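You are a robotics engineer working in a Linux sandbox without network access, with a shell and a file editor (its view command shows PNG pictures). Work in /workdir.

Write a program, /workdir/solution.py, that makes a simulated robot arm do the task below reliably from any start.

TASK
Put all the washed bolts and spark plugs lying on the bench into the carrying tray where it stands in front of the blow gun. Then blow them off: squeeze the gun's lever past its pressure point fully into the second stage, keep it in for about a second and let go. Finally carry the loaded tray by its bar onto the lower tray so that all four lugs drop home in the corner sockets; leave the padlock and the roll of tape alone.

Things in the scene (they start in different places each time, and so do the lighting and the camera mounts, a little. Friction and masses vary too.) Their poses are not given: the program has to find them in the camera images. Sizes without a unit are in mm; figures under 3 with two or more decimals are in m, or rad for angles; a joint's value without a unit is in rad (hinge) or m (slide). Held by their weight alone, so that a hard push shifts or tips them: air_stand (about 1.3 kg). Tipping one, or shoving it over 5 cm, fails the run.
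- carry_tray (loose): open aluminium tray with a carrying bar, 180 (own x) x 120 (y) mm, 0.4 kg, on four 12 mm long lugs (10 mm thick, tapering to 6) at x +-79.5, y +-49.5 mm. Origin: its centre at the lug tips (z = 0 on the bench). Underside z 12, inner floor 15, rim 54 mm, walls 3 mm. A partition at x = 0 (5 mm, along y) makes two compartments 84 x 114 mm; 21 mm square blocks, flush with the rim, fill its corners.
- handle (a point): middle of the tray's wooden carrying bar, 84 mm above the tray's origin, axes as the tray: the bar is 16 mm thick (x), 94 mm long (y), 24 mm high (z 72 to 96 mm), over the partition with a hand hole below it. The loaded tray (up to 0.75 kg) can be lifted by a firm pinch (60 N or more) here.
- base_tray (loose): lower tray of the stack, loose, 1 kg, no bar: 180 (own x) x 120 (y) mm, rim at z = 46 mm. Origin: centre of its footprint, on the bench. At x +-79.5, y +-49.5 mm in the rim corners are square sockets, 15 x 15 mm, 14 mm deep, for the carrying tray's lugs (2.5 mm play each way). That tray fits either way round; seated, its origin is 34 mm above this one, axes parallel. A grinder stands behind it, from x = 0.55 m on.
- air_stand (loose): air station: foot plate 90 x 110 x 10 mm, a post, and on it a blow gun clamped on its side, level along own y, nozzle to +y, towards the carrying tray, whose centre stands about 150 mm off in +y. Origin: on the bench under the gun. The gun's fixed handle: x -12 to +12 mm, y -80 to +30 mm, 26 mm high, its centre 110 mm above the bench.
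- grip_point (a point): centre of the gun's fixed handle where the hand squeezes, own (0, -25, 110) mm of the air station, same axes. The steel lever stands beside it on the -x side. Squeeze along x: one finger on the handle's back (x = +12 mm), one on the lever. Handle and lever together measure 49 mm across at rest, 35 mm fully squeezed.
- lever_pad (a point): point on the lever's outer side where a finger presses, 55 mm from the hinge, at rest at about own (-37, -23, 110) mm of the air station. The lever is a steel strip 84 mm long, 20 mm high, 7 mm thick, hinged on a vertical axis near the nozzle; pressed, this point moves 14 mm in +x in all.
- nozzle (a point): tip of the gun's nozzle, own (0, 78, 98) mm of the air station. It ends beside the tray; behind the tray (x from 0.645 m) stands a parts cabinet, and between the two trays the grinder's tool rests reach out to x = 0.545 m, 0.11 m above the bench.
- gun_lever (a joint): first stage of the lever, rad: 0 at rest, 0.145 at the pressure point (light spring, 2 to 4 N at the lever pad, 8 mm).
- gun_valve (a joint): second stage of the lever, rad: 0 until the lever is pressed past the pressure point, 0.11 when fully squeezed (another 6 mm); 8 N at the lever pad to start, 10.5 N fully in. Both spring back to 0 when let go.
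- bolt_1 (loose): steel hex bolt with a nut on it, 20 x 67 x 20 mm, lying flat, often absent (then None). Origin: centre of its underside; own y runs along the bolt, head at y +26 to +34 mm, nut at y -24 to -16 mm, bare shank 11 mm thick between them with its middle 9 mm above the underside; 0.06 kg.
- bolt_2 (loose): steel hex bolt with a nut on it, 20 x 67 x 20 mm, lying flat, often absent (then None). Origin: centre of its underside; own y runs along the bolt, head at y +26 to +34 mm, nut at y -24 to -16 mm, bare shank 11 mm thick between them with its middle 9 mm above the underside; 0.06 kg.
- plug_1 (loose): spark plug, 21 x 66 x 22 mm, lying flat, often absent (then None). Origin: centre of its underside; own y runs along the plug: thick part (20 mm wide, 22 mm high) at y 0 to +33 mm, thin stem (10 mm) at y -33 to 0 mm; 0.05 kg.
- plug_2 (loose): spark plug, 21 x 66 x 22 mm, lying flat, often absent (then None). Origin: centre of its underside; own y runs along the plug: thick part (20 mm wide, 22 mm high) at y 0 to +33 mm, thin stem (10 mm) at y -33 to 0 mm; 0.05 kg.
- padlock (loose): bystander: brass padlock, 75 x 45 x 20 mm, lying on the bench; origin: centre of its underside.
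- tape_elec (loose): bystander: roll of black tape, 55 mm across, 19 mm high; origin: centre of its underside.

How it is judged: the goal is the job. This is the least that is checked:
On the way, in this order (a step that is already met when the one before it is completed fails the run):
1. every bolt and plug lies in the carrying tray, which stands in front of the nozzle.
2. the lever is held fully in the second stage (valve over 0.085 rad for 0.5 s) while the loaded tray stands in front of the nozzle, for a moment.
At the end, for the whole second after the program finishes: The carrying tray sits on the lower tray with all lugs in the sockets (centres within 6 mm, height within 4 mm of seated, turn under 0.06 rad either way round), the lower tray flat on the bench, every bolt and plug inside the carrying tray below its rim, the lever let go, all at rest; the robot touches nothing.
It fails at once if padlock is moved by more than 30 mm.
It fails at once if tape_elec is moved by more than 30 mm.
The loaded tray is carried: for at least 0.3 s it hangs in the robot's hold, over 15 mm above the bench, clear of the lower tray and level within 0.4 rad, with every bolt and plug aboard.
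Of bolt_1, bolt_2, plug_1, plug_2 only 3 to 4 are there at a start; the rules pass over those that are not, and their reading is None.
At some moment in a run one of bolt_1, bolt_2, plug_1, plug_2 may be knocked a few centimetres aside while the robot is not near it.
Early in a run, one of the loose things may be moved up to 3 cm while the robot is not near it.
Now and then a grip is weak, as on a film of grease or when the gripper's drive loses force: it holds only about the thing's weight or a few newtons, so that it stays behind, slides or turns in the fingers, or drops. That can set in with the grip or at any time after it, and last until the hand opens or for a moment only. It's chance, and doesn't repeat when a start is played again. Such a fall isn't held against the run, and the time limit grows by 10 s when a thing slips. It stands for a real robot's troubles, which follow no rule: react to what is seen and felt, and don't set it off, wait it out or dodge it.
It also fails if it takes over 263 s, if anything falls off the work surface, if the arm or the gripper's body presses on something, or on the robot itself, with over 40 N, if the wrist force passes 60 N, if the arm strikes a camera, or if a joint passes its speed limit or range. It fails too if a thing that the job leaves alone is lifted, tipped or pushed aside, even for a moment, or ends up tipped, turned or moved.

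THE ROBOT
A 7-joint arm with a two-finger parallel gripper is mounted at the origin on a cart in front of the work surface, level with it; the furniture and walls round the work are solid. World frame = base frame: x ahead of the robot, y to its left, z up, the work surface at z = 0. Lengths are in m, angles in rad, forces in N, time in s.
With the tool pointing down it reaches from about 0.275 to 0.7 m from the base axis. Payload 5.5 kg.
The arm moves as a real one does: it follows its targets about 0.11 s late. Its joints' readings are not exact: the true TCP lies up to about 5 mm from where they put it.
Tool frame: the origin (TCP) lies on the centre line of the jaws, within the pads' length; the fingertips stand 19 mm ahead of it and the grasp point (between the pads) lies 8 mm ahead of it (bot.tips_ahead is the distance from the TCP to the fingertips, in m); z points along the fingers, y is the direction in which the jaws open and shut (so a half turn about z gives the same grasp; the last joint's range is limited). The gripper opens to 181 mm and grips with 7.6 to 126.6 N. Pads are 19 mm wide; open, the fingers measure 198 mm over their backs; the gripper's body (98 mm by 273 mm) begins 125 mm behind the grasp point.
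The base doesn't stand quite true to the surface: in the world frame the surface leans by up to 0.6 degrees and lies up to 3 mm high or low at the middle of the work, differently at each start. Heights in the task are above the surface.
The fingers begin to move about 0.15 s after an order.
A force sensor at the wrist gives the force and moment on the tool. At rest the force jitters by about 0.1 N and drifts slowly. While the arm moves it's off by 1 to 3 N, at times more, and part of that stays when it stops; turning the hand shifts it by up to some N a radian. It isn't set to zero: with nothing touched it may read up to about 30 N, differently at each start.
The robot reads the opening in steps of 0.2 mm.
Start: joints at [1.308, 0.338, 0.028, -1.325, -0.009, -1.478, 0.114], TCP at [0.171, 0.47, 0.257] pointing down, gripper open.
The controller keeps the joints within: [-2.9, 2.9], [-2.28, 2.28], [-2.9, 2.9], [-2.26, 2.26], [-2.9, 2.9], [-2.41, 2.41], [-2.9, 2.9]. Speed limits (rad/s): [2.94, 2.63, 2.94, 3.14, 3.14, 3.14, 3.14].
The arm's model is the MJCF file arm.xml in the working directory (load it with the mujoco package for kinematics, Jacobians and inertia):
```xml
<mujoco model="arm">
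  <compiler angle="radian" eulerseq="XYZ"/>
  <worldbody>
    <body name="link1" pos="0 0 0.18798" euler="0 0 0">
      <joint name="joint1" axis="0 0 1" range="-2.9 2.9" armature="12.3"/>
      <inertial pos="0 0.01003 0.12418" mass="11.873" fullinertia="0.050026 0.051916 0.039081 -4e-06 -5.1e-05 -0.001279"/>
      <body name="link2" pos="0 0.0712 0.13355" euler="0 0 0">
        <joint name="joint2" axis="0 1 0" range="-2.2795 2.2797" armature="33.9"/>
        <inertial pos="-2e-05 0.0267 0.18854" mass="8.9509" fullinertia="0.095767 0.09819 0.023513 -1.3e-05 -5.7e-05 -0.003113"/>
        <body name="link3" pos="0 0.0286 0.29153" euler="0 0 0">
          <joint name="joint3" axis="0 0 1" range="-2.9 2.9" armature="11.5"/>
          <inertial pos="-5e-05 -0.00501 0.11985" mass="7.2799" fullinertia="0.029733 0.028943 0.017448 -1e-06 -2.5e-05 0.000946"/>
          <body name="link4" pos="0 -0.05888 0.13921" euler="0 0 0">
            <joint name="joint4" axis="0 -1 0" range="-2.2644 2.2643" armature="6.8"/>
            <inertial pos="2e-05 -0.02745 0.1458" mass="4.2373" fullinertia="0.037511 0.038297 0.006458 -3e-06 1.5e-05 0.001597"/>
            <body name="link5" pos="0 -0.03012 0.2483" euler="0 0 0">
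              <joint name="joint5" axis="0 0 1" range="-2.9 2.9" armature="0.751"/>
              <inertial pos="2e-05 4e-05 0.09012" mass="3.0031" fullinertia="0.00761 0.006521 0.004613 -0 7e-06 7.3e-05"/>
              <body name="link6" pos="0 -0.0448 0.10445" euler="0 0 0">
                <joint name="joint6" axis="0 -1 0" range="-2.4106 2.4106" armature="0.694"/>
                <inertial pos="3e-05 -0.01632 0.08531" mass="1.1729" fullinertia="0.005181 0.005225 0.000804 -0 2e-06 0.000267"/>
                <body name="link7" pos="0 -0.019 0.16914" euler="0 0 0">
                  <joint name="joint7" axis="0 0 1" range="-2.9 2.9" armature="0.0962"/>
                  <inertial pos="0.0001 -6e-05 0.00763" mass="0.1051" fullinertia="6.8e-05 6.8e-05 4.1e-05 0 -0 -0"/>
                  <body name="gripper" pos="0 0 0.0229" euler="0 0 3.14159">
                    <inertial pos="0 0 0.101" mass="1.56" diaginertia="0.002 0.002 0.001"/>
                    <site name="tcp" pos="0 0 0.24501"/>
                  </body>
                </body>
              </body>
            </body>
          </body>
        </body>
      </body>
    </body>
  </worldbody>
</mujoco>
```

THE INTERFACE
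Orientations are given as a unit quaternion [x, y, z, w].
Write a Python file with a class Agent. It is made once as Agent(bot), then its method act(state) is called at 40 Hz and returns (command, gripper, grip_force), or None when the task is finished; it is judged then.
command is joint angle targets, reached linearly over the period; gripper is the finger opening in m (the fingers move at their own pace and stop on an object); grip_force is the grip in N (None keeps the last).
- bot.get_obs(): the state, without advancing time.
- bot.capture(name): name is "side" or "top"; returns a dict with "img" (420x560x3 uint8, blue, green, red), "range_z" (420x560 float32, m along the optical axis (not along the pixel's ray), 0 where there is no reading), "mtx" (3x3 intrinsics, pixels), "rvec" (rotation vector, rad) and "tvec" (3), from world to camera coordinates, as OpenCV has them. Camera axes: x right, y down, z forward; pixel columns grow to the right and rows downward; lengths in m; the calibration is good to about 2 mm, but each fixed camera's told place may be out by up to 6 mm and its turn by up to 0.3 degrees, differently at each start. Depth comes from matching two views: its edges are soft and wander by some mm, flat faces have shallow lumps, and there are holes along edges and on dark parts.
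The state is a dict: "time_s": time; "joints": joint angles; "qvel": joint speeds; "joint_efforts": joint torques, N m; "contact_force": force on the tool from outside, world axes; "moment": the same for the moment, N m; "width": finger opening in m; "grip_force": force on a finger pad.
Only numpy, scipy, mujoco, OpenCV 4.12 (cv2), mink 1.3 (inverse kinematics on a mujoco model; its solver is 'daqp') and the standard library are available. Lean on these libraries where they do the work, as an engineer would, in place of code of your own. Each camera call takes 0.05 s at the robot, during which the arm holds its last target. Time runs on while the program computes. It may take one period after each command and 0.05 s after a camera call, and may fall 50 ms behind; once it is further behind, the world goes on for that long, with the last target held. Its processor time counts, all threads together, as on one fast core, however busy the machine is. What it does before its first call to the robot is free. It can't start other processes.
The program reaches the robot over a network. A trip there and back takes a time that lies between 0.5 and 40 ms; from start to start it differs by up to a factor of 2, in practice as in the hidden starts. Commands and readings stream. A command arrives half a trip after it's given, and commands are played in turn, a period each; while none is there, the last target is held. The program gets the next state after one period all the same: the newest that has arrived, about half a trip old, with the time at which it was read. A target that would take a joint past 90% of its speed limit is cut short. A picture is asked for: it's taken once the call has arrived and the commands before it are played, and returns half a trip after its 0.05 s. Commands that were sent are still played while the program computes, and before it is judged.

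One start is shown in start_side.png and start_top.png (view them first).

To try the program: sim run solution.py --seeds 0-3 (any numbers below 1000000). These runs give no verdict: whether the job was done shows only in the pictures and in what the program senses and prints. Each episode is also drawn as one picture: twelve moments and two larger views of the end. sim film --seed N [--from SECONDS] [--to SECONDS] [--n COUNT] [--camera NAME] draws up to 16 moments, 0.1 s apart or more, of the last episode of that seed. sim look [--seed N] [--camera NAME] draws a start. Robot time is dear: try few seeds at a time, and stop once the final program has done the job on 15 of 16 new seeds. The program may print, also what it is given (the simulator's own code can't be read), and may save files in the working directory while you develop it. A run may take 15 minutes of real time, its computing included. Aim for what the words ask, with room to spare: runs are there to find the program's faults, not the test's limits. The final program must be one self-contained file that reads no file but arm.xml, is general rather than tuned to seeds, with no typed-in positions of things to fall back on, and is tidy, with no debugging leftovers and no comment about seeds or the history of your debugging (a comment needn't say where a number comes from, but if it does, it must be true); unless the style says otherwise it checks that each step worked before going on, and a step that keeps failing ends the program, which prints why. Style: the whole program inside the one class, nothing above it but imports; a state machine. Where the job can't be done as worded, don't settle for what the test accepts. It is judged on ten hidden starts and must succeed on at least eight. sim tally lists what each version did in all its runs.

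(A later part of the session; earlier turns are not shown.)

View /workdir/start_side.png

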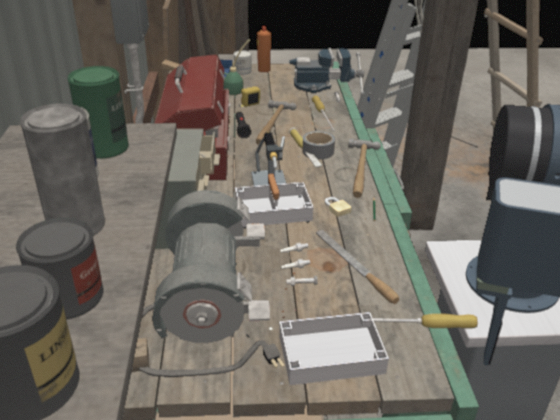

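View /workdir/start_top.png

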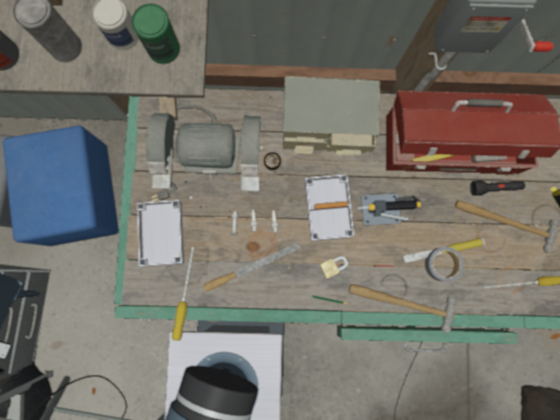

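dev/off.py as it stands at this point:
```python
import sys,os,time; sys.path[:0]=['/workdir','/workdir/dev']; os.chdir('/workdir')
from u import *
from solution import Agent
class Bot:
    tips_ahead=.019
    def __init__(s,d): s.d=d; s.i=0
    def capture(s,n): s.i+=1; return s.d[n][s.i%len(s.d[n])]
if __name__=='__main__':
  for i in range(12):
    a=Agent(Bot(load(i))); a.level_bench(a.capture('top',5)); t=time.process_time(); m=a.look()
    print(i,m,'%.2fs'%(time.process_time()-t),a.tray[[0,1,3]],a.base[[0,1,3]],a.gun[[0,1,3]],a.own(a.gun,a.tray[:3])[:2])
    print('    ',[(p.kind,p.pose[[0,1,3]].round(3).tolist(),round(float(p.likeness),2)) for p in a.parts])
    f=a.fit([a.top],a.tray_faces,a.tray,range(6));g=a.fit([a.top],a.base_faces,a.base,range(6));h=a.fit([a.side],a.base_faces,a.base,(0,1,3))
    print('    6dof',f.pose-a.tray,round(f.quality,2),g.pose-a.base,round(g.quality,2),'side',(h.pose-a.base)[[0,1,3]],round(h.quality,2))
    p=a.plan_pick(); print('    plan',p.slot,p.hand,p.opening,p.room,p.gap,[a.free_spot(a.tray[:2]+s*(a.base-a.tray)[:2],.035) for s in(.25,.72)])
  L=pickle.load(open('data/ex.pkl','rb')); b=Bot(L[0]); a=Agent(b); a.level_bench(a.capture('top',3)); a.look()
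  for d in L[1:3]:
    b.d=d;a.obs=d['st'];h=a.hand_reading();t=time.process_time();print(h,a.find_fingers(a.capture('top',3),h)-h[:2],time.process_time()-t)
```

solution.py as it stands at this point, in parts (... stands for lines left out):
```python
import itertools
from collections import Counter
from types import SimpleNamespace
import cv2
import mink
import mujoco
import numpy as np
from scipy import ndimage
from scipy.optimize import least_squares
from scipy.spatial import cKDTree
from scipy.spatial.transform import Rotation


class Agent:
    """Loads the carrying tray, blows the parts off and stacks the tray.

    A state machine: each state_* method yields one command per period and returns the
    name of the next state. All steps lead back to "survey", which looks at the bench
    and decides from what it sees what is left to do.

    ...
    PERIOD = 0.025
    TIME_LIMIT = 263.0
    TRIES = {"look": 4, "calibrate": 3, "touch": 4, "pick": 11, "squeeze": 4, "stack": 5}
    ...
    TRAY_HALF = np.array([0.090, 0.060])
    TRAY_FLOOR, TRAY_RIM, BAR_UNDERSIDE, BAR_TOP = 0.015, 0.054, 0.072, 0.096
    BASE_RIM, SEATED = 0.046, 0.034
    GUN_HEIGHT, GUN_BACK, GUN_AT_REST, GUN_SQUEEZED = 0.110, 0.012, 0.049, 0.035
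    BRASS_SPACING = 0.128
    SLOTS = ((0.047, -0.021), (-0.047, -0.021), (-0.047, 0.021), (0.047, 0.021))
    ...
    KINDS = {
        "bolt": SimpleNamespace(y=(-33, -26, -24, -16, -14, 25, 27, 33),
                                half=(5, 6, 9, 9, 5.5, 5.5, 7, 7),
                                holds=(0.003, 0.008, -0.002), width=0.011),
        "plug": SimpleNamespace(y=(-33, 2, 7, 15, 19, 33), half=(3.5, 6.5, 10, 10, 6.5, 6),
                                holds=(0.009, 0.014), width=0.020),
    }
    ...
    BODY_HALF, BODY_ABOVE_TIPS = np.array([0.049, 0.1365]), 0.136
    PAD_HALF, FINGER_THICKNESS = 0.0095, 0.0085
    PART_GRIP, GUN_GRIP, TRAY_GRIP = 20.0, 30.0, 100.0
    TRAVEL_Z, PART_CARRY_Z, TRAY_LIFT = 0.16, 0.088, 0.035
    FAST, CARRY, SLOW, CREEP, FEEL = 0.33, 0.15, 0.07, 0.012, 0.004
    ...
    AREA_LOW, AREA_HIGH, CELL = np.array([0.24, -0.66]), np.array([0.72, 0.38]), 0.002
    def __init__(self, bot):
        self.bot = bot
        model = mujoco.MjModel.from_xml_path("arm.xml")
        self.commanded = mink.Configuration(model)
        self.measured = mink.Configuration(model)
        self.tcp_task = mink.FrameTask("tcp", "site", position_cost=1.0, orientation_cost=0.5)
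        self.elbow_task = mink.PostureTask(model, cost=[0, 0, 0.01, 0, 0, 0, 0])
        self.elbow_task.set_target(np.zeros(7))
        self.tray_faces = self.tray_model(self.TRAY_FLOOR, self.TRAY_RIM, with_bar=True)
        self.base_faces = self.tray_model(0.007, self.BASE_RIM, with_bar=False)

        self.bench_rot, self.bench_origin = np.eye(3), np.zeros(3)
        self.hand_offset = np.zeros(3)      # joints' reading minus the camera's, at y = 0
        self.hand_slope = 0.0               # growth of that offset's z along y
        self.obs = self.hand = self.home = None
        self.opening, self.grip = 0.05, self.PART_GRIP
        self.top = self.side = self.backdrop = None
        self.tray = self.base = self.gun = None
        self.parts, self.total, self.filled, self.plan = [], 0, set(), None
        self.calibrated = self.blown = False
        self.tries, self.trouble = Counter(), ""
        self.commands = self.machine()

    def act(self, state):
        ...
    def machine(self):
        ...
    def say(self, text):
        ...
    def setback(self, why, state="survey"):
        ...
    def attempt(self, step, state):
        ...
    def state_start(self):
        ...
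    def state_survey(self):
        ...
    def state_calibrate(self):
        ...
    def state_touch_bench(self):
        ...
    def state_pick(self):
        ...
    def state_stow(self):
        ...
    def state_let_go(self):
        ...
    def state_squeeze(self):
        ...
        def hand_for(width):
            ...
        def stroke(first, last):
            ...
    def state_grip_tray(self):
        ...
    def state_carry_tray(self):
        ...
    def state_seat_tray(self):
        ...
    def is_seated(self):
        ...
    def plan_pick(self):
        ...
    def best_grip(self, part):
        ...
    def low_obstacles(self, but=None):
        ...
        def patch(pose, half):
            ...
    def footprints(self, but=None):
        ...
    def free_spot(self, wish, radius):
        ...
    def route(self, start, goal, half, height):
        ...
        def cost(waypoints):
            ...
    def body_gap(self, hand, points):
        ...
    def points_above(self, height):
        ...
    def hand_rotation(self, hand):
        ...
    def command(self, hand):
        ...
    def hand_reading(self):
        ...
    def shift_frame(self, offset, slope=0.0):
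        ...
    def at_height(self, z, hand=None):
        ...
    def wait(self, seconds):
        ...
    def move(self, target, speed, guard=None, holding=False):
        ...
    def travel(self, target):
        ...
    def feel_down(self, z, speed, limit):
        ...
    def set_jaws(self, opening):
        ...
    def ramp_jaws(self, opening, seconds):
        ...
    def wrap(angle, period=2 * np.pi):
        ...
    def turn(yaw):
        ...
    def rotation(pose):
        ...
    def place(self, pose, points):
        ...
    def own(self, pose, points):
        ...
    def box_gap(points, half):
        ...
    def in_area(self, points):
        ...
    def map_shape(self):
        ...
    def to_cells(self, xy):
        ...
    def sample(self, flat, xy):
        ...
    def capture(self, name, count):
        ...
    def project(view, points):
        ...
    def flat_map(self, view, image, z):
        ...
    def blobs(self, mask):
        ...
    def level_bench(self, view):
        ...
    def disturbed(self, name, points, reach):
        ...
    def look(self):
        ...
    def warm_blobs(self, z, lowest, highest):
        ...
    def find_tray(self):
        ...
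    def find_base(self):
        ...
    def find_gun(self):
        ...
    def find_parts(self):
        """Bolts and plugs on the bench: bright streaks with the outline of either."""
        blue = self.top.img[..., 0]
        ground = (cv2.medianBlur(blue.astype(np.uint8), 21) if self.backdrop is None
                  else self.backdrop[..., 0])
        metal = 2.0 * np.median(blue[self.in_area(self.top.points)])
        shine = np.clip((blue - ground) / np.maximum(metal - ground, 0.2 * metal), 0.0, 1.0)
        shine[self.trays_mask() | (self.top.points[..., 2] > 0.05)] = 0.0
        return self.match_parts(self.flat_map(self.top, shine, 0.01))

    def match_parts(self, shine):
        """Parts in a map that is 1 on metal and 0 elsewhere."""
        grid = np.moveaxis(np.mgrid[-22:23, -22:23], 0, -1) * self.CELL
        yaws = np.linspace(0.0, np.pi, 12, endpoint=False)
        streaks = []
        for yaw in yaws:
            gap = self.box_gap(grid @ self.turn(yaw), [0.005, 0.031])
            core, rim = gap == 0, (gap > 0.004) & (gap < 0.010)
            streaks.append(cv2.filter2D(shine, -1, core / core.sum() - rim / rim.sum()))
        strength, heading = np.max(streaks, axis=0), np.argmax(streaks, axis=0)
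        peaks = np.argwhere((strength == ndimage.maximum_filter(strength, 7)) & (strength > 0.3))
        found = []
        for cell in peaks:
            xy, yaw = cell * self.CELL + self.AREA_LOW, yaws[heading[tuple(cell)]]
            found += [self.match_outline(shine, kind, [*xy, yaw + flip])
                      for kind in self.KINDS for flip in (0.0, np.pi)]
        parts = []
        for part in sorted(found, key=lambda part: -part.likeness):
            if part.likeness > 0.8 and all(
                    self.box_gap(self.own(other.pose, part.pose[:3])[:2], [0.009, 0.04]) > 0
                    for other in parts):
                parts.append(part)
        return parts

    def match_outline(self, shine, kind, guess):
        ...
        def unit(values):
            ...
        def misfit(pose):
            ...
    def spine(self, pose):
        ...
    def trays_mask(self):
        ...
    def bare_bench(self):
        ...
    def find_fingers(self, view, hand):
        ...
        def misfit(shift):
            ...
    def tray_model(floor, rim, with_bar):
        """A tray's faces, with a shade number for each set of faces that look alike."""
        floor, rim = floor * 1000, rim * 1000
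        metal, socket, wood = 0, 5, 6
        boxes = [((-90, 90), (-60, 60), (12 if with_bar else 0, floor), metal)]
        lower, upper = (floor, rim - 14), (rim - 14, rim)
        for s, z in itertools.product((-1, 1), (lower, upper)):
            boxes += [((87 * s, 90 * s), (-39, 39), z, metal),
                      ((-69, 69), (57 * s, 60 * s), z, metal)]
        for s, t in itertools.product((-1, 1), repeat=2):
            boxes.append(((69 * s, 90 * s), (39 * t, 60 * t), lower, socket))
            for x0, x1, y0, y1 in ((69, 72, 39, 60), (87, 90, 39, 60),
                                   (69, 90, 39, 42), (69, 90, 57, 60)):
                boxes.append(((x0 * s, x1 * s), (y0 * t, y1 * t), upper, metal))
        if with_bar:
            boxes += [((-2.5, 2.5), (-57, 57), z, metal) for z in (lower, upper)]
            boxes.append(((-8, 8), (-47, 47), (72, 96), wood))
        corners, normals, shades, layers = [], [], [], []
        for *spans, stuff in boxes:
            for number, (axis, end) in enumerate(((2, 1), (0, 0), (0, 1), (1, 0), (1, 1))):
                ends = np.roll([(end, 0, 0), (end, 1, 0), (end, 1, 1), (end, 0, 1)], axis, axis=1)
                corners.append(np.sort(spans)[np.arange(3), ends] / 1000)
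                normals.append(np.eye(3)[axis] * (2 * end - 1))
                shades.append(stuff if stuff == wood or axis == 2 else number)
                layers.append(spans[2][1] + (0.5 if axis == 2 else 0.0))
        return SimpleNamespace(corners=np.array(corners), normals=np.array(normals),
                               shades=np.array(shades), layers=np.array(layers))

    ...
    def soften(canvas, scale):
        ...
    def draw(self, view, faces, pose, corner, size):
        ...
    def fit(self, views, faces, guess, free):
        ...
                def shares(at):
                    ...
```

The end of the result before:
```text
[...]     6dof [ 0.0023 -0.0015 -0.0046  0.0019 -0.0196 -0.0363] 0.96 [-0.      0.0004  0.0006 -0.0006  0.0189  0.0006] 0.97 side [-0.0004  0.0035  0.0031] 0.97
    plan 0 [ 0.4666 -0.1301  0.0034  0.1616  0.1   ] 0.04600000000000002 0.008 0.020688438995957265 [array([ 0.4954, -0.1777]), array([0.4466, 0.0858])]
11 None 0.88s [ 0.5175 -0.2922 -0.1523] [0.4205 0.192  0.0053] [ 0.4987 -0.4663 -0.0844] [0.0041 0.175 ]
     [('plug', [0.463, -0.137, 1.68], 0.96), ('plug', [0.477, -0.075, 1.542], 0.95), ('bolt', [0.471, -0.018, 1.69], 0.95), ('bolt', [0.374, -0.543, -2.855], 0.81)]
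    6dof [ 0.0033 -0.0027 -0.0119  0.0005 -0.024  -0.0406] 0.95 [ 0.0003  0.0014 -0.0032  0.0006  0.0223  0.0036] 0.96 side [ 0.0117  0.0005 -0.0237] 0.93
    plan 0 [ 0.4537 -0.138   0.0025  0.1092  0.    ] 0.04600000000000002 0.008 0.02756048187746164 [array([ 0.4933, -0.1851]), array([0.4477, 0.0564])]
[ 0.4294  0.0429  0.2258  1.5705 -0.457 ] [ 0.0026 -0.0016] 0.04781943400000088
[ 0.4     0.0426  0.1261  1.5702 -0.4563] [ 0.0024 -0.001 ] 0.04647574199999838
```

```bash
cd /workdir; cat > dev/f.py <<'E'
from off import *
def show(a,view,faces,pose,k=5):
    px=a.project(view,a.place(pose,[0,0,.03])); corner=(px-[65,45]).astype(int); size=np.array([130,90])
    corner=np.minimum(corner,[429,329])
    mix=a.draw(view,faces,pose,corner,size); im=view.img[corner[1]:corner[1]+90,corner[0]:corner[0]+130]
    col=np.linalg.lstsq(mix.reshape(-1,mix.shape[2]),im.reshape(-1,3),rcond=1e-3)[0]; m=mix@col
    return cv2.resize(np.clip(np.hstack([im,m,128+2*(im-m)]),0,255).astype(np.uint8),None,fx=k,fy=k,interpolation=cv2.INTER_NEAREST)
if __name__=='__main__':
    a=Agent(Bot(load(8))); a.level_bench(a.capture('top',5)); a.look()
    cv2.imwrite('pics/f.png',np.vstack([show(a,a.top,a.tray_faces,a.tray),show(a,a.top,a.base_faces,a.base),show(a,a.side,a.base_faces,a.fit([a.side],a.base_faces,a.base,(0,1,3)).pose),show(a,a.side,a.tray_faces,a.fit([a.side],a.tray_faces,a.tray,(0,1,3)).pose)]))
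E
python dev/f.py
```

View /workdir/pics/f.png

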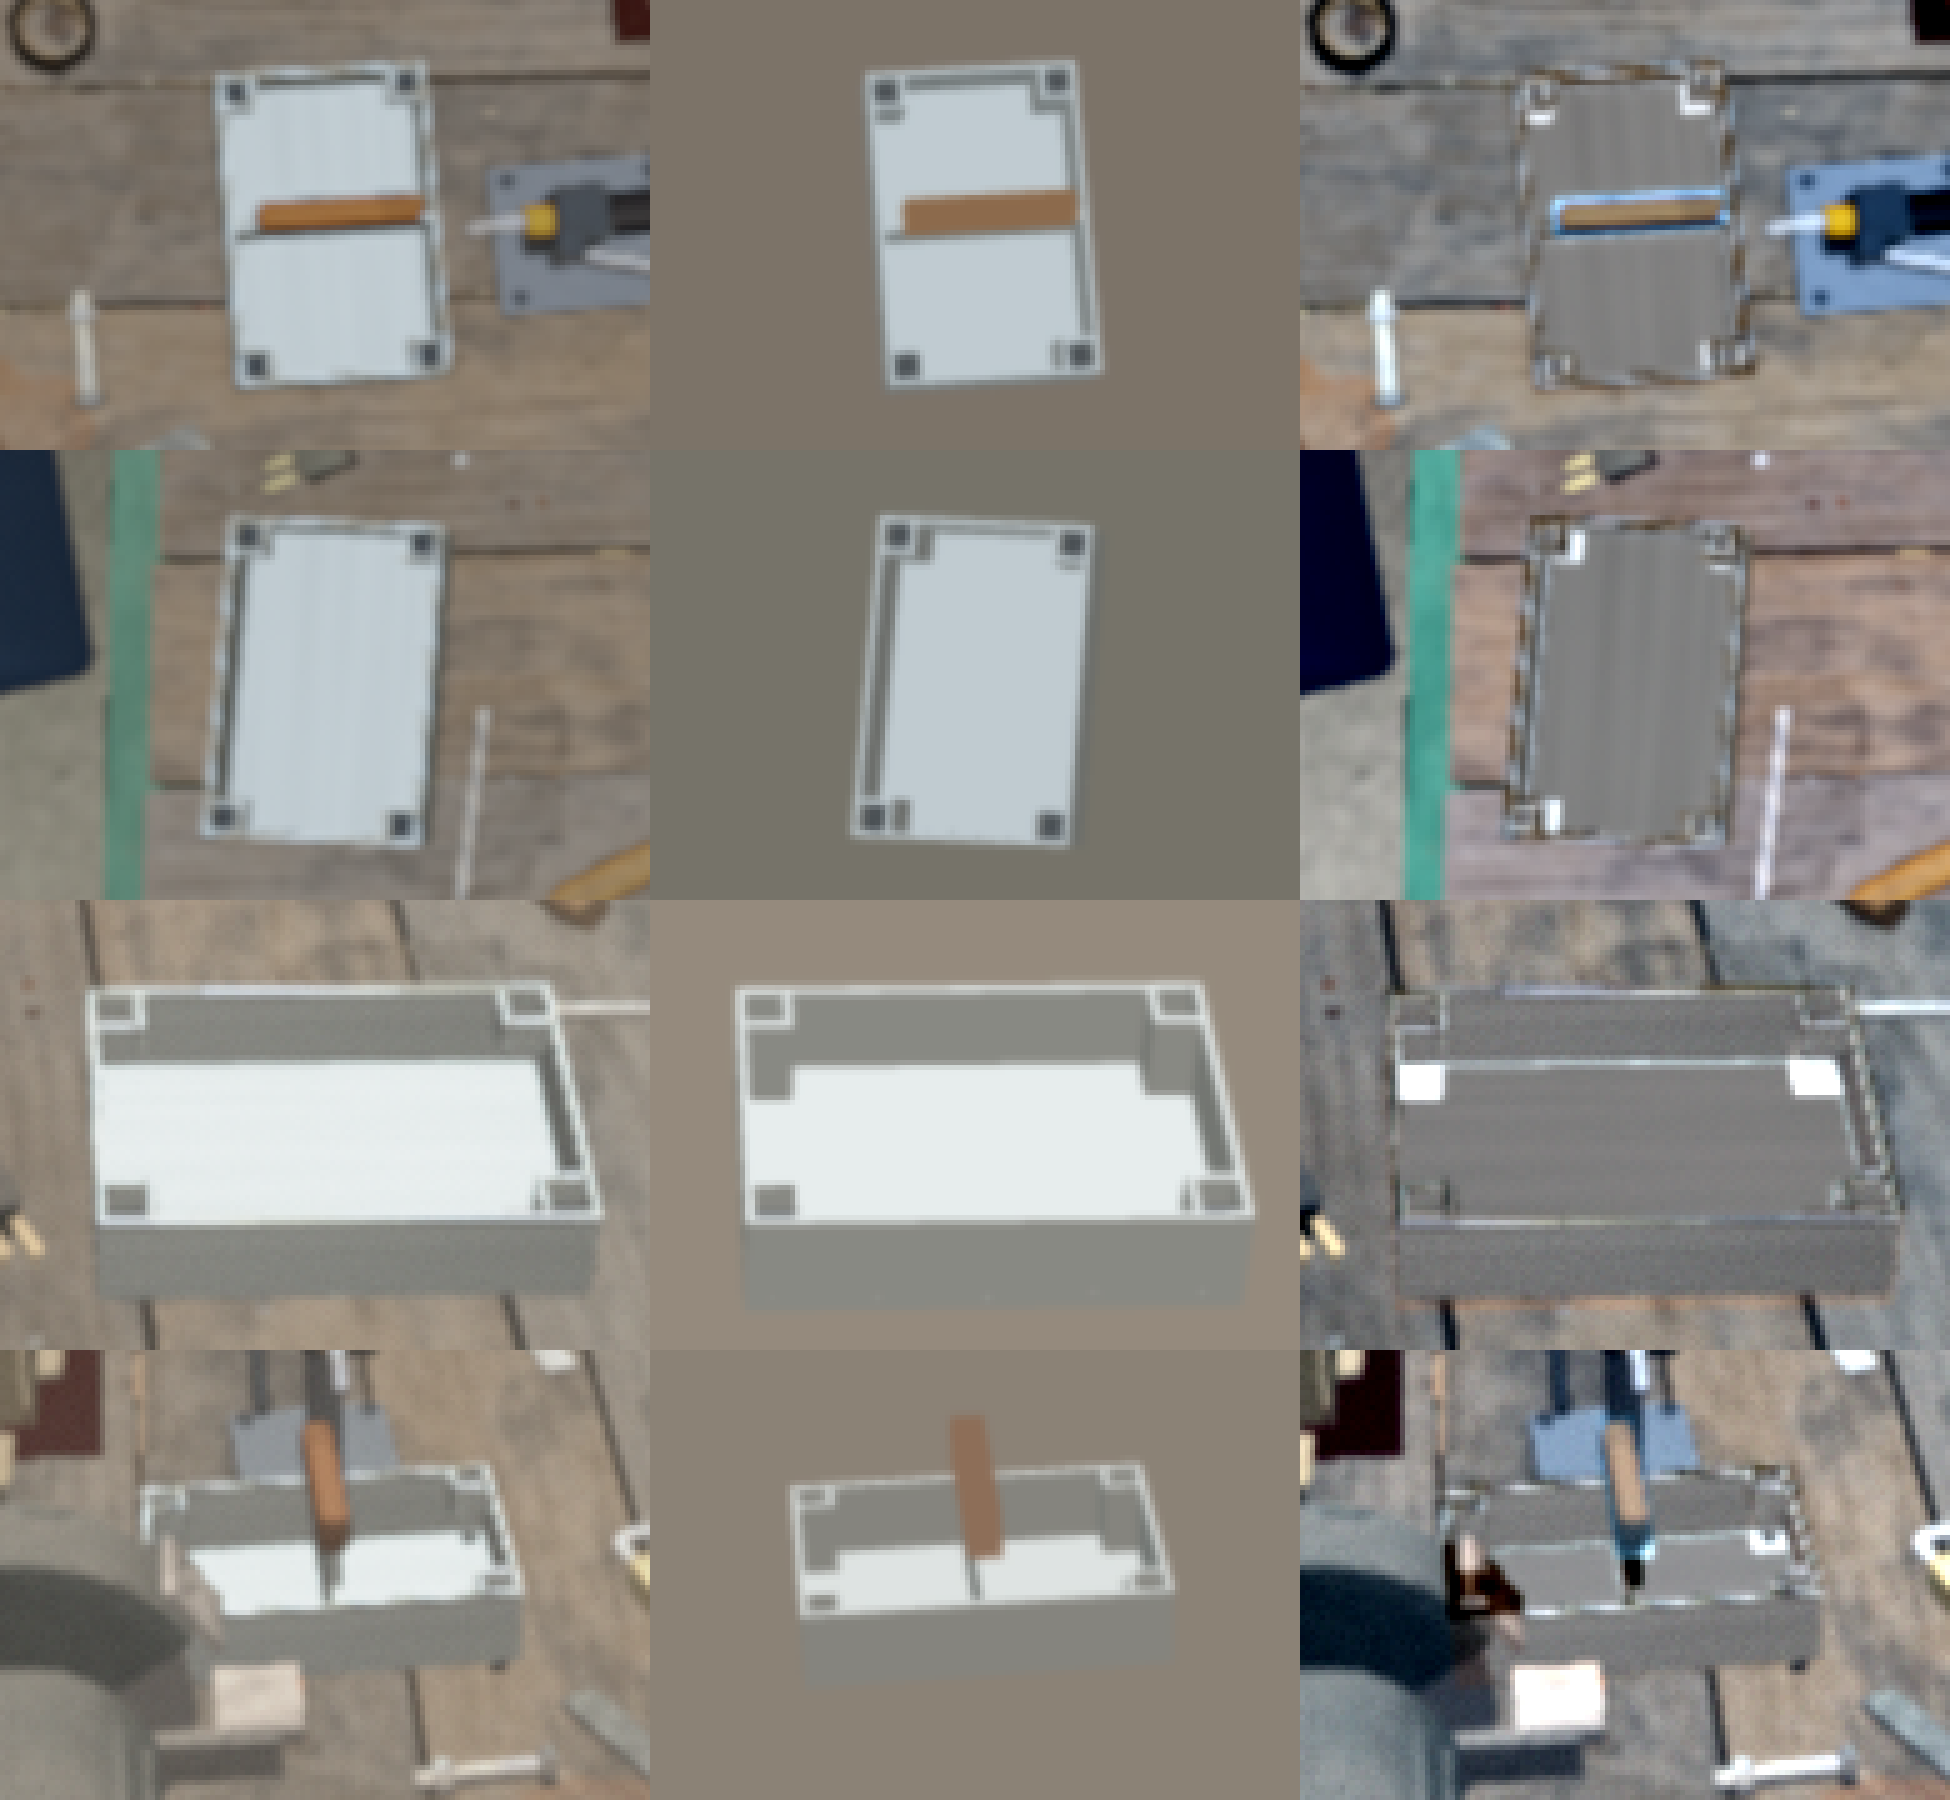

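```bash
cd /workdir; python - <<'E'
s=open('solution.py').read()
def R(a,b):
    global s
    assert a in s,a; s=s.replace(a,b)
R("""        lower, upper = (floor, rim - 14), (rim - 14, rim)
        for s, z in itertools.product((-1, 1), (lower, upper)):
            boxes += [((87 * s, 90 * s), (-39, 39), z, metal),
                      ((-69, 69), (57 * s, 60 * s), z, metal)]
""","""        lower, middle, upper = (floor, rim - 17), (rim - 17, rim - 14), (rim - 14, rim)
        for s, (z, cut) in itertools.product((-1, 1), ((lower, 0), (middle, 21), (upper, 21))):
            boxes += [((87 * s, 90 * s), (cut - 60, 60 - cut), z, metal),
                      ((cut - 90, 90 - cut), (57 * s, 60 * s), z, metal)]
""")
R("(39 * t, 60 * t), lower, socket","(39 * t, 60 * t), middle, socket")
R("z, metal) for z in (lower, upper)]","z, metal) for z in (lower, middle, upper)]")
R("boxes.append(((-8, 8), (-47, 47), (72, 96), wood))","boxes.append(((-7, 7), (-46, 46), (76, 92), wood))      # less its rounded edges")
R("tray_model(0.007","tray_model(0.009")
R("self.match_parts(self.flat_map(self.top, shine, 0.01))","self.match_parts(self.flat_map(self.top, shine, 0.01),\n                                0.88 if self.backdrop is None else 0.75)")
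R("def match_parts(self, shine)","def match_parts(self, shine, likeness)");R("part.likeness > 0.8 ","part.likeness > likeness ")
open('solution.py','w').write(s)
E
python dev/off.py | grep -v -e plan -e plug
cat > dev/mk.py <<'E'
# builds dev/dbg.py = solution + logging (+ optional extra file)
import sys
s=open('/workdir/solution.py').read().replace('class Agent:','class Core:')
s+='''
import pickle, os
np.set_printoptions(precision=4,suppress=True,linewidth=170)
class Agent(Core):
    n=0; tag=None; log=[]
    def __init__(s,bot):
        super().__init__(bot)
        for k in dir(s):
            if k.startswith('state_'): setattr(s,k,s.wrapst(k,getattr(s,k)))
    def wrapst(s,k,f):
        def g():
            s.cur=k[6:]; r=yield from f()
            x=''
            if k=='state_survey' and s.tray is not None: x=f"tray {s.tray} base {s.base[[0,1,3]]} gun {None if s.gun is None else s.gun[[0,1,3]]} "+str([(p.kind,p.pose[[0,1,3]].round(3).tolist(),round(float(p.likeness),2)) for p in s.parts])
            elif k=='state_touch_bench': x=f"{s.hand_offset} {s.hand_slope:.4f}"
            elif k=='state_pick' and s.plan: x=f"{s.plan.part.kind} {s.plan.hand} slot {s.plan.slot} gap {s.plan.gap:.3f} w {s.obs['width']:.4f}"
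            elif k=='state_seat_tray': x=f"contact {s.contact}"
            s.say(f"{k[6:]} -> {r} {x}")
            np.save(f'/workdir/data/{s.tag}/log.npy',np.array(s.log))
            return r
        return g
    def act(s,st):
        r=super().act(st)
        s.log.append(np.r_[st['time_s'],s.hand,s.hand_reading(),st['contact_force'],st['width'],st['grip_force'],s.opening,st['moment']])
        return r
    def capture(s,name,count):
        v=super().capture(name,count)
        if s.tag is None:
            s.tag='r%05d'%(int(abs(v.eye.sum())*1e8)%100000); os.system; os.makedirs('/workdir/data/'+s.tag,exist_ok=True); print('TAG',s.tag)
            for f in os.listdir('/workdir/data/'+s.tag): os.remove(f'/workdir/data/{s.tag}/{f}')
        s.n+=1
        pickle.dump(dict(img=v.img.round().astype(np.uint8),points=v.points.astype(np.float16),matrix=v.matrix,eye=v.eye,hand=s.hand_reading(),obs=s.obs,tray=s.tray,base=s.base),open(f'/workdir/data/{s.tag}/{s.n:03d}_{s.cur}_{name}.pkl','wb'))
        return v
'''
if len(sys.argv)>1: s+=open(sys.argv[1]).read()
open('/workdir/dev/dbg.py','w').write(s)
E
python dev/mk.py; time sim run dev/dbg.py --seeds 0-1
```

```text
0 None 0.55s [ 0.5549 -0.3001 -0.0637] [ 0.4233  0.205  -0.153 ] [ 0.5207 -0.4729 -0.0923] [0.0181 0.1752]
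    6dof [ 0.0018 -0.0011 -0.0041  0.0011 -0.0102 -0.0251] 0.97 [ 0.0002  0.0004 -0.0002 -0.0001  0.012  -0.002 ] 0.97 side [-0.0007  0.0117  0.0094] 0.96
1 None 0.52s [ 0.5218 -0.2804  0.0306] [ 0.4205  0.1849 -0.0936] [ 0.507  -0.4477  0.0146] [0.0173 0.167 ]
    6dof [ 0.0023 -0.0019 -0.0094 -0.0008 -0.0201 -0.0171] 0.96 [ 0.0007  0.0017 -0.0059 -0.0009  0.0122 -0.0059] 0.95 side [ 0.0044 -0.0025  0.0001] 0.97
2 None 0.54s [ 0.5407 -0.2984 -0.1532] [ 0.4168  0.1962 -0.1058] [ 0.5142 -0.4703 -0.0746] [0.0137 0.1734]
    6dof [ 0.002  -0.0015 -0.007   0.0001 -0.0125 -0.0211] 0.96 [ 0.0001  0.0005 -0.0006  0.0001  0.0149  0.0023] 0.96 side [ 0.006   0.0149 -0.0046] 0.93
3 None 0.53s [ 0.506  -0.3085 -0.0307] [ 0.422   0.1698 -0.0027] [ 0.5067 -0.4787  0.0342] [0.0052 0.1701]
    6dof [ 0.0016 -0.0002 -0.0029  0.0016  0.0053 -0.0223] 0.96 [ 0.0004  0.0002  0.0004 -0.0024  0.0114 -0.0132] 0.96 side [0.0019 0.0097 0.0022] 0.97
4 None 0.60s [ 0.5495 -0.2948 -0.141 ] [ 0.4243  0.1969 -0.013 ] [ 0.5216 -0.4644 -0.0781] [0.0147 0.1713]
    6dof [ 0.0003 -0.0002  0.0041  0.0007 -0.0133 -0.0262] 0.97 [ 0.0002 -0.0012  0.0076 -0.0026  0.0227 -0.0203] 0.97 side [ 0.0023 -0.0156  0.0012] 0.96
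5 None 0.56s [ 0.5316 -0.2867 -0.1192] [ 0.4072  0.2062 -0.0853] [ 0.5224 -0.4561 -0.0346] [0.0033 0.1696]
    6dof [ 0.002  -0.0016 -0.0072 -0.0001 -0.0148 -0.0194] 0.97 [ 0.0005  0.0015 -0.0046  0.0003  0.0124  0.0005] 0.96 side [0.0006 0.0059 0.0103] 0.98
6 None 0.50s [ 0.5457 -0.2848 -0.1626] [ 0.4206  0.1994 -0.1015] [ 0.5264 -0.4586 -0.0767] [0.006  0.1748]
    6dof [ 0.0008 -0.0005 -0.0007  0.0001 -0.0068 -0.0174] 0.96 [ 0.0002 -0.0002  0.0022 -0.0019  0.0116 -0.0084] 0.96 side [ 0.0015  0.0028 -0.0051] 0.98
7 None 0.51s [ 0.5357 -0.281  -0.0011] [ 0.4231  0.188  -0.0624] [ 0.5202 -0.4561 -0.038 ] [0.0088 0.1756]
    6dof [ 0.0005 -0.0006  0.0009  0.0011 -0.0171 -0.0159] 0.97 [ 0.0003 -0.0002  0.0022 -0.0024  0.0134 -0.0143] 0.97 side [ 0.0011  0.0026 -0.002 ] 0.98
8 None 0.51s [ 0.5209 -0.2844  0.0379] [ 0.407   0.1843 -0.074 ] [ 0.5132 -0.4551  0.074 ] [0.0204 0.1697]
    6dof [ 0.0023 -0.0014 -0.0078  0.001  -0.0116 -0.0216] 0.97 [ 0.0002  0.0004 -0.0005 -0.0005  0.0108 -0.0031] 0.97 side [0.0002 0.0056 0.0007] 0.98
9 None 0.85s [ 0.5379 -0.295   0.1219] [ 0.4119  0.1884 -0.1341] [ 0.5328 -0.4709  0.0656] [0.0166 0.1752]
    6dof [ 0.0013 -0.001  -0.0032  0.0001 -0.0168 -0.0153] 0.96 [ 0.0003  0.001  -0.0027 -0.0001  0.0136 -0.0006] 0.96 side [-0.0014  0.0128  0.012 ] 0.96
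10 None 0.82s [ 0.5498 -0.3064 -0.0175] [ 0.4162  0.209  -0.0482] [ 0.5276 -0.4735 -0.06  ] [0.0121 0.1681]
    6dof [ 0.0012 -0.0013 -0.0022 -0.0016 -0.0238 -0.0167] 0.97 [-0.0004 -0.      0.0014  0.0004  0.0114  0.0074] 0.97 side [-0.0003  0.0044  0.0018] 0.98
11 None 0.69s [ 0.5176 -0.2921 -0.1522] [0.4203 0.1918 0.0053] [ 0.4987 -0.4663 -0.0844] [0.0042 0.1751]
    6dof [ 0.0023 -0.0017 -0.0084  0.0008 -0.0123 -0.0246] 0.96 [ 0.0002  0.0009 -0.0025  0.0017  0.0124  0.0075] 0.96 side [ 0.0118  0.0007 -0.0227] 0.93
[ 0.4294  0.0429  0.2258  1.5705 -0.457 ] [ 0.0026 -0.0016] 0.04073750299999901
[ 0.4     0.0426  0.1261  1.5702 -0.4563] [ 0.0024 -0.001 ] 0.04023472100000092
seed 0: ran (155.73 s, 3.01 s of it while the program computed)
  peaks (forces smoothed over 0.04 s; joint_speed as a share of its limit): {'wrist_N': 37.4, 'joint_speed': 0.66}
  printed:
    TAG r62023
    [  0.4 s] start -> survey 
    [  1.2 s] survey -> calibrate tray [ 0.5549 -0.3001  0.     -0.0638  0.      0.    ] base [ 0.4233  0.205  -0.1531] gun [ 0.5208 -0.4728 -0.0909] [('plug', [0.493, -0.074, 1.749], 0.97), ('bolt', [0.479, -0.139, 1.536], 0.97), ('plug', [0.459, -0.018, 1.604], 0.96)]
    [  4.9 s] calibrate -> touch_bench 
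    [ 22.0 s] touch_bench -> survey [-0.002   0.0009 -0.0022] -0.0012
    [ 24.9 s] survey -> pick tray [ 0.5549 -0.3001  0.     -0.0637  0.      0.    ] base [ 0.4233  0.205  -0.1531] gun [ 0.5208 -0.4728 -0.0909] [('plug', [0.493, -0.074, 1.75], 0.97), ('bolt', [0.479, -0.139, 1.537], 0.97), ('plug', [0.459, -0.018, 1.61], 0.96)]
    [ 31.1 s] pick -> stow bolt [ 0.4762 -0.1388  0.0034 -0.034   0.1   ] slot 0 gap 0.020 w 0.0103
    [ 38.5 s] stow -> survey 
    [ 42.5 s] survey -> pick tray [ 0.555  -0.3001  0.     -0.0636  0.      0.    ] base [ 0.4233  0.205  -0.1531] gun [ 0.5208 -0.4728 -0.0912] [('plug', [0.493, -0.074, 1.748], 0.97), ('plug', [0.459, -0.018, 1.613], 0.96)]
    [ 48.7 s] pick -> stow plug [ 0.4846 -0.0755  0.0025  0.1774  0.    ] slot 1 gap 0.030 w 0.0199
    [ 51.0 s] the plug slipped or caught
    [ 51.0 s] stow -> let_go 
    [ 51.6 s] let_go -> survey 
    [ 55.2 s] survey -> pick tray [ 0.5533 -0.337   0.     -0.0056  0.      0.    ] base [ 0.4233  0.205  -0.1545] gun [ 0.5208 -0.4728 -0.0912] [('plug', [0.525, -0.201, 1.418], 0.96), ('plug', [0.459, -0.018, 1.61], 0.96)]
    [ 61.1 s] pick -> stow plug [ 0.4501 -0.018   0.0025  0.0387  0.    ] slot 1 gap 0.028 w 0.0199
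    [ 67.3 s] stow -> survey 
    [ 71.3 s] survey -> pick tray [ 0.5495 -0.3999  0.      0.055   0.      0.    ] base [ 0.4233  0.205  -0.1546] gun [ 0.5216 -0.5211 -0.001 ] [('plug', [0.525, -0.201, 1.421], 0.96)]
    [ 77.8 s] pick -> stow plug [ 0.5162 -0.1994  0.0034 -0.1501  0.1   ] slot 2 gap 0.021 w 0.0198
    [ 79.8 s] the plug slipped or caught
    [ 79.8 s] stow -> let_go 
    [ 80.3 s] let_go -> survey 
    [ 84.2 s] survey -> pick tray [ 0.5495 -0.4123  0.      0.1827  0.      0.    ] base [ 0.4234  0.2051 -0.1549] gun [ 0.5253 -0.5356 -0.0044] [('plug', [0.555, -0.296, 1.852], 0.97), ('bolt', [0.568, -0.526, -0.08], 0.85)]
    [ 91.0 s] pick -> stow plug [ 0.5468 -0.2985  0.0025  0.2809  0.    ] slot 2 gap 0.027 w 0.0199
    [ 92.8 s] the plug slipped or caught
    [ 92.8 s] stow -> let_go 
    [ 93.3 s] let_go -> survey 
    [ 97.2 s] survey -> pick tray [ 0.5484 -0.4197  0.      0.2974  0.      0.    ] base [ 0.4234  0.2051 -0.1551] gun [ 0.5298 -0.5492 -0.0322] [('plug', [0.539, -0.314, 1.973], 0.98), ('bolt', [0.574, -0.531, -3.119], 0.8), ('plug', [0.504, -0.546, -0.255], 0.78)]
    [104.1 s] pick -> stow plug [ 0.5307 -0.3173  0.0025  0.4026  0.    ] slot 2 gap 0.027 w 0.0199
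    [105.8 s] the plug slipped or caught
    [105.8 s] stow -> let_go 
    [106.3 s] let_go -> survey 
    [110.3 s] survey -> pick tray [ 0.5477 -0.4287  0.      0.4108  0.      0.    ] base [ 0.4234  0.2051 -0.1554] gun [ 0.5339 -0.561  -0.1005] [('plug', [0.531, -0.321, 1.985], 0.97), ('plug', [0.509, -0.557, -0.452], 0.78), ('plug', [0.528, -0.579, 2.686], 0.77)]
    [117.2 s] pick -> stow plug [ 0.5232 -0.3241  0.0025  0.414   0.    ] slot 2 gap 0.027 w 0.0201
    [119.0 s] the plug slipped or caught
    [119.0 s] stow -> let_go 
    [119.5 s] let_go -> survey 
    [123.5 s] survey -> pick tray [ 0.5466 -0.4338  0.      0.5118  0.      0.    ] base [ 0.4234  0.2051 -0.1557] gun [ 0.5389 -0.5701 -0.149 ] [('plug', [0.511, -0.335, 2.028], 0.96), ('plug', [0.517, -0.564, -0.521], 0.77)]
    [130.4 s] pick -> stow plug [ 0.5028 -0.3388  0.0025  0.4572  0.    ] slot 2 gap 0.025 w 0.0198
    [132.1 s] the plug slipped or caught
    [132.1 s] stow -> let_go 
    [132.6 s] let_go -> survey 
    [136.7 s] survey -> pick tray [ 0.546  -0.4365  0.      0.5655  0.      0.    ] base [ 0.4235  0.205  -0.1559] gun [ 0.5435 -0.5739 -0.1228] [('plug', [0.503, -0.354, 2.264], 0.97)]
    [143.6 s] pick -> stow plug [ 0.4934 -0.3567  0.0025  0.693   0.    ] slot 2 gap 0.025 w 0.0199
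    [149.9 s] stow -> survey 
    [154.1 s] survey -> pick tray [ 0.5491 -0.4391  0.      0.5386  0.      0.    ] base [ 0.4235  0.205  -0.1557] gun [ 0.5441 -0.5744 -0.1262] [('plug', [0.52, -0.57, -0.552], 0.77)]
    [154.1 s] pick -> failed 
    [154.1 s] giving up: no part on the bench can be gripped and stowed safely
seed 1: ran (231.13 s, 3.3 s of it while the program computed)
  peaks (forces smoothed over 0.04 s; joint_speed as a share of its limit): {'wrist_N': 19.1, 'joint_speed': 0.67}
  printed:
    TAG r45420
    [  0.4 s] start -> survey 
    [  1.1 s] survey -> calibrate tray [ 0.5219 -0.2804  0.      0.0307  0.      0.    ] base [ 0.4205  0.1849 -0.0937] gun [ 0.507  -0.4477  0.0146] [('plug', [0.453, -0.125, 1.43], 0.97), ('plug', [0.477, -0.071, 1.45], 0.97), ('bolt', [0.482, 0.055, 1.618], 0.95), ('bolt', [0.469, -0.005, 1.717], 0.95)]
    [  4.8 s] calibrate -> touch_bench 
    [ 21.9 s] touch_bench -> survey [ 0.0062 -0.006  -0.0024] -0.0047
    [ 24.7 s] survey -> pick tray [ 0.5219 -0.2805  0.      0.0305  0.      0.    ] base [ 0.4205  0.1849 -0.0937] gun [ 0.507  -0.4478  0.014 ] [('plug', [0.477, -0.071, 1.451], 0.97), ('plug', [0.453, -0.125, 1.422], 0.97), ('bolt', [0.469, -0.005, 1.72], 0.96), ('bolt', [0.482, 0.055, 1.627], 0.96)]
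    [ 30.9 s] pick -> stow plug [ 0.468  -0.0695  0.0025 -0.12    0.    ] slot 0 gap 0.023 w 0.0199
    [ 38.4 s] stow -> survey 
    [ 42.3 s] survey -> pick tray [ 0.5221 -0.2802  0.      0.0335  0.      0.    ] base [ 0.4205  0.1849 -0.0935] gun [ 0.507  -0.4477  0.0146] [('plug', [0.453, -0.125, 1.43], 0.97), ('bolt', [0.482, 0.055, 1.633], 0.96), ('bolt', [0.469, -0.005, 1.719], 0.96)]
    [ 48.6 s] pick -> stow plug [ 0.4438 -0.1234  0.0025 -0.1412  0.    ] slot 1 gap 0.028 w 0.0199
    [ 50.6 s] the plug slipped or caught
    [ 50.6 s] stow -> let_go 
    [ 51.1 s] let_go -> survey 
    [ 54.6 s] survey -> pick tray [ 0.5261 -0.3463  0.      0.0569  0.      0.    ] base [ 0.4205  0.1849 -0.0934] gun [ 0.5089 -0.4625  0.0851] [('plug', [0.46, -0.23, 1.439], 0.96), ('bolt', [0.469, -0.005, 1.72], 0.96), ('bolt', [0.482, 0.055, 1.619], 0.95)]
    [ 61.2 s] pick -> stow plug [ 0.4514 -0.2289  0.0025 -0.132   0.    ] slot 1 gap 0.026 w 0.0199
    [ 62.9 s] the plug slipped or caught
    [ 62.9 s] stow -> let_go 
    [ 63.4 s] let_go -> survey 
    [ 67.1 s] survey -> pick tray [ 0.5306 -0.3695  0.      0.0375  0.      0.    ] base [ 0.4204  0.1849 -0.0933] gun [ 0.5088 -0.4904  0.064 ] [('bolt', [0.469, -0.005, 1.718], 0.96), ('bolt', [0.482, 0.055, 1.625], 0.96), ('plug', [0.537, -0.24, 1.809], 0.95)]
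    [ 73.0 s] pick -> stow bolt [ 0.4656 -0.005   0.0025  0.1469  0.    ] slot 1 gap 0.024 w 0.0103
    [ 80.2 s] stow -> survey 
    [ 84.3 s] survey -> pick tray [ 0.5306 -0.3694  0.      0.0374  0.      0.    ] base [ 0.4204  0.1849 -0.0932] gun [ 0.5095 -0.4965  0.0856] [('bolt', [0.482, 0.055, 1.63], 0.96), ('plug', [0.537, -0.24, 1.812], 0.95)]
    [ 90.2 s] pick -> stow bolt [0.4788 0.0548 0.0025 0.0591 0.    ] slot 2 gap 0.028 w 0.0103
    [ 98.6 s] stow -> survey 
    [102.5 s] survey -> pick tray [ 0.5309 -0.3695  0.      0.0356  0.      0.    ] base [ 0.4204  0.1849 -0.0932] gun [ 0.5095 -0.4965  0.0856] [('plug', [0.537, -0.24, 1.808], 0.95)]
    [109.1 s] pick -> stow plug [ 0.5287 -0.2422  0.0034  0.2373  0.1   ] slot 3 gap 0.018 w 0.0201
    [115.5 s] stow -> survey 
    [119.5 s] survey -> squeeze tray [ 0.5309 -0.3695  0.      0.0362  0.      0.    ] base [ 0.4204  0.1849 -0.0933] gun [ 0.5095 -0.4965  0.0856] []
    [129.8 s] squeeze -> survey 
    [133.9 s] survey -> grip_tray tray [ 0.5309 -0.3695  0.      0.0362  0.      0.    ] base [ 0.4204  0.1849 -0.0933] gun [ 0.5066 -0.4965  0.1017] []
    [140.3 s] grip_tray -> carry_tray 
    [146.6 s] carry_tray -> seat_tray 
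    [150.9 s] seat_tray -> survey contact [0.4206 0.1857 0.1143 1.4776 0.0012]
    [153.2 s] survey -> grip_tray tray [ 0.422   0.1933  0.     -0.0932  0.      0.    ] base [ 0.4204  0.1849 -0.0933] gun [ 0.5066 -0.4965  0.1017] []
    [158.0 s] grip_tray -> carry_tray 
    [161.7 s] carry_tray -> seat_tray 
    [169.9 s] seat_tray -> survey contact [0.4206 0.1857 0.1143 1.4776 0.0012]
    [172.2 s] survey -> grip_tray tray [ 0.4215  0.193   0.     -0.0848  0.      0.    ] base [ 0.4204  0.1849 -0.0933] gun [ 0.5065 -0.4965  0.1018] []
    [177.1 s] grip_tray -> carry_tray 
    [180.8 s] carry_tray -> seat_tray 
    [189.0 s] seat_tray -> survey contact [0.4206 0.1857 0.1143 1.4776 0.0012]
    [191.3 s] survey -> grip_tray tray [ 0.4183  0.1936  0.     -0.0967  0.      0.    ] base [ 0.4204  0.1849 -0.0933] gun [ 0.5066 -0.4965  0.1017] []
    [196.2 s] grip_tray -> carry_tray 
    [199.8 s] carry_tray -> seat_tray 
    [208.1 s] seat_tray -> survey contact [0.4206 0.1857 0.1143 1.4776 0.0012]
    [210.4 s] survey -> grip_tray tray [ 0.4167  0.1919  0.     -0.1008  0.      0.    ] base [ 0.4204  0.1849 -0.0933] gun [ 0.5066 -0.4965  0.1007] []
    [215.2 s] grip_tray -> carry_tray 
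    [218.9 s] carry_tray -> seat_tray 
    [227.1 s] seat_tray -> survey contact [0.4206 0.1857 0.1143 1.4776 0.0012]
    [229.5 s] survey -> failed tray [ 0.4232  0.1873  0.     -0.094   0.      0.    ] base [ 0.4204  0.1849 -0.0933] gun [ 0.5066 -0.4965  0.1028] []
    [229.5 s] giving up: 'stack' keeps failing (the plug slipped or caught)
seed 0 drawn, picture: /workdir/pics/film_17_0.png
seed 1 drawn, picture: /workdir/pics/film_17_1.png
2 run

real	5m1.655s
user	0m0.025s
sys	0m0.000s
```

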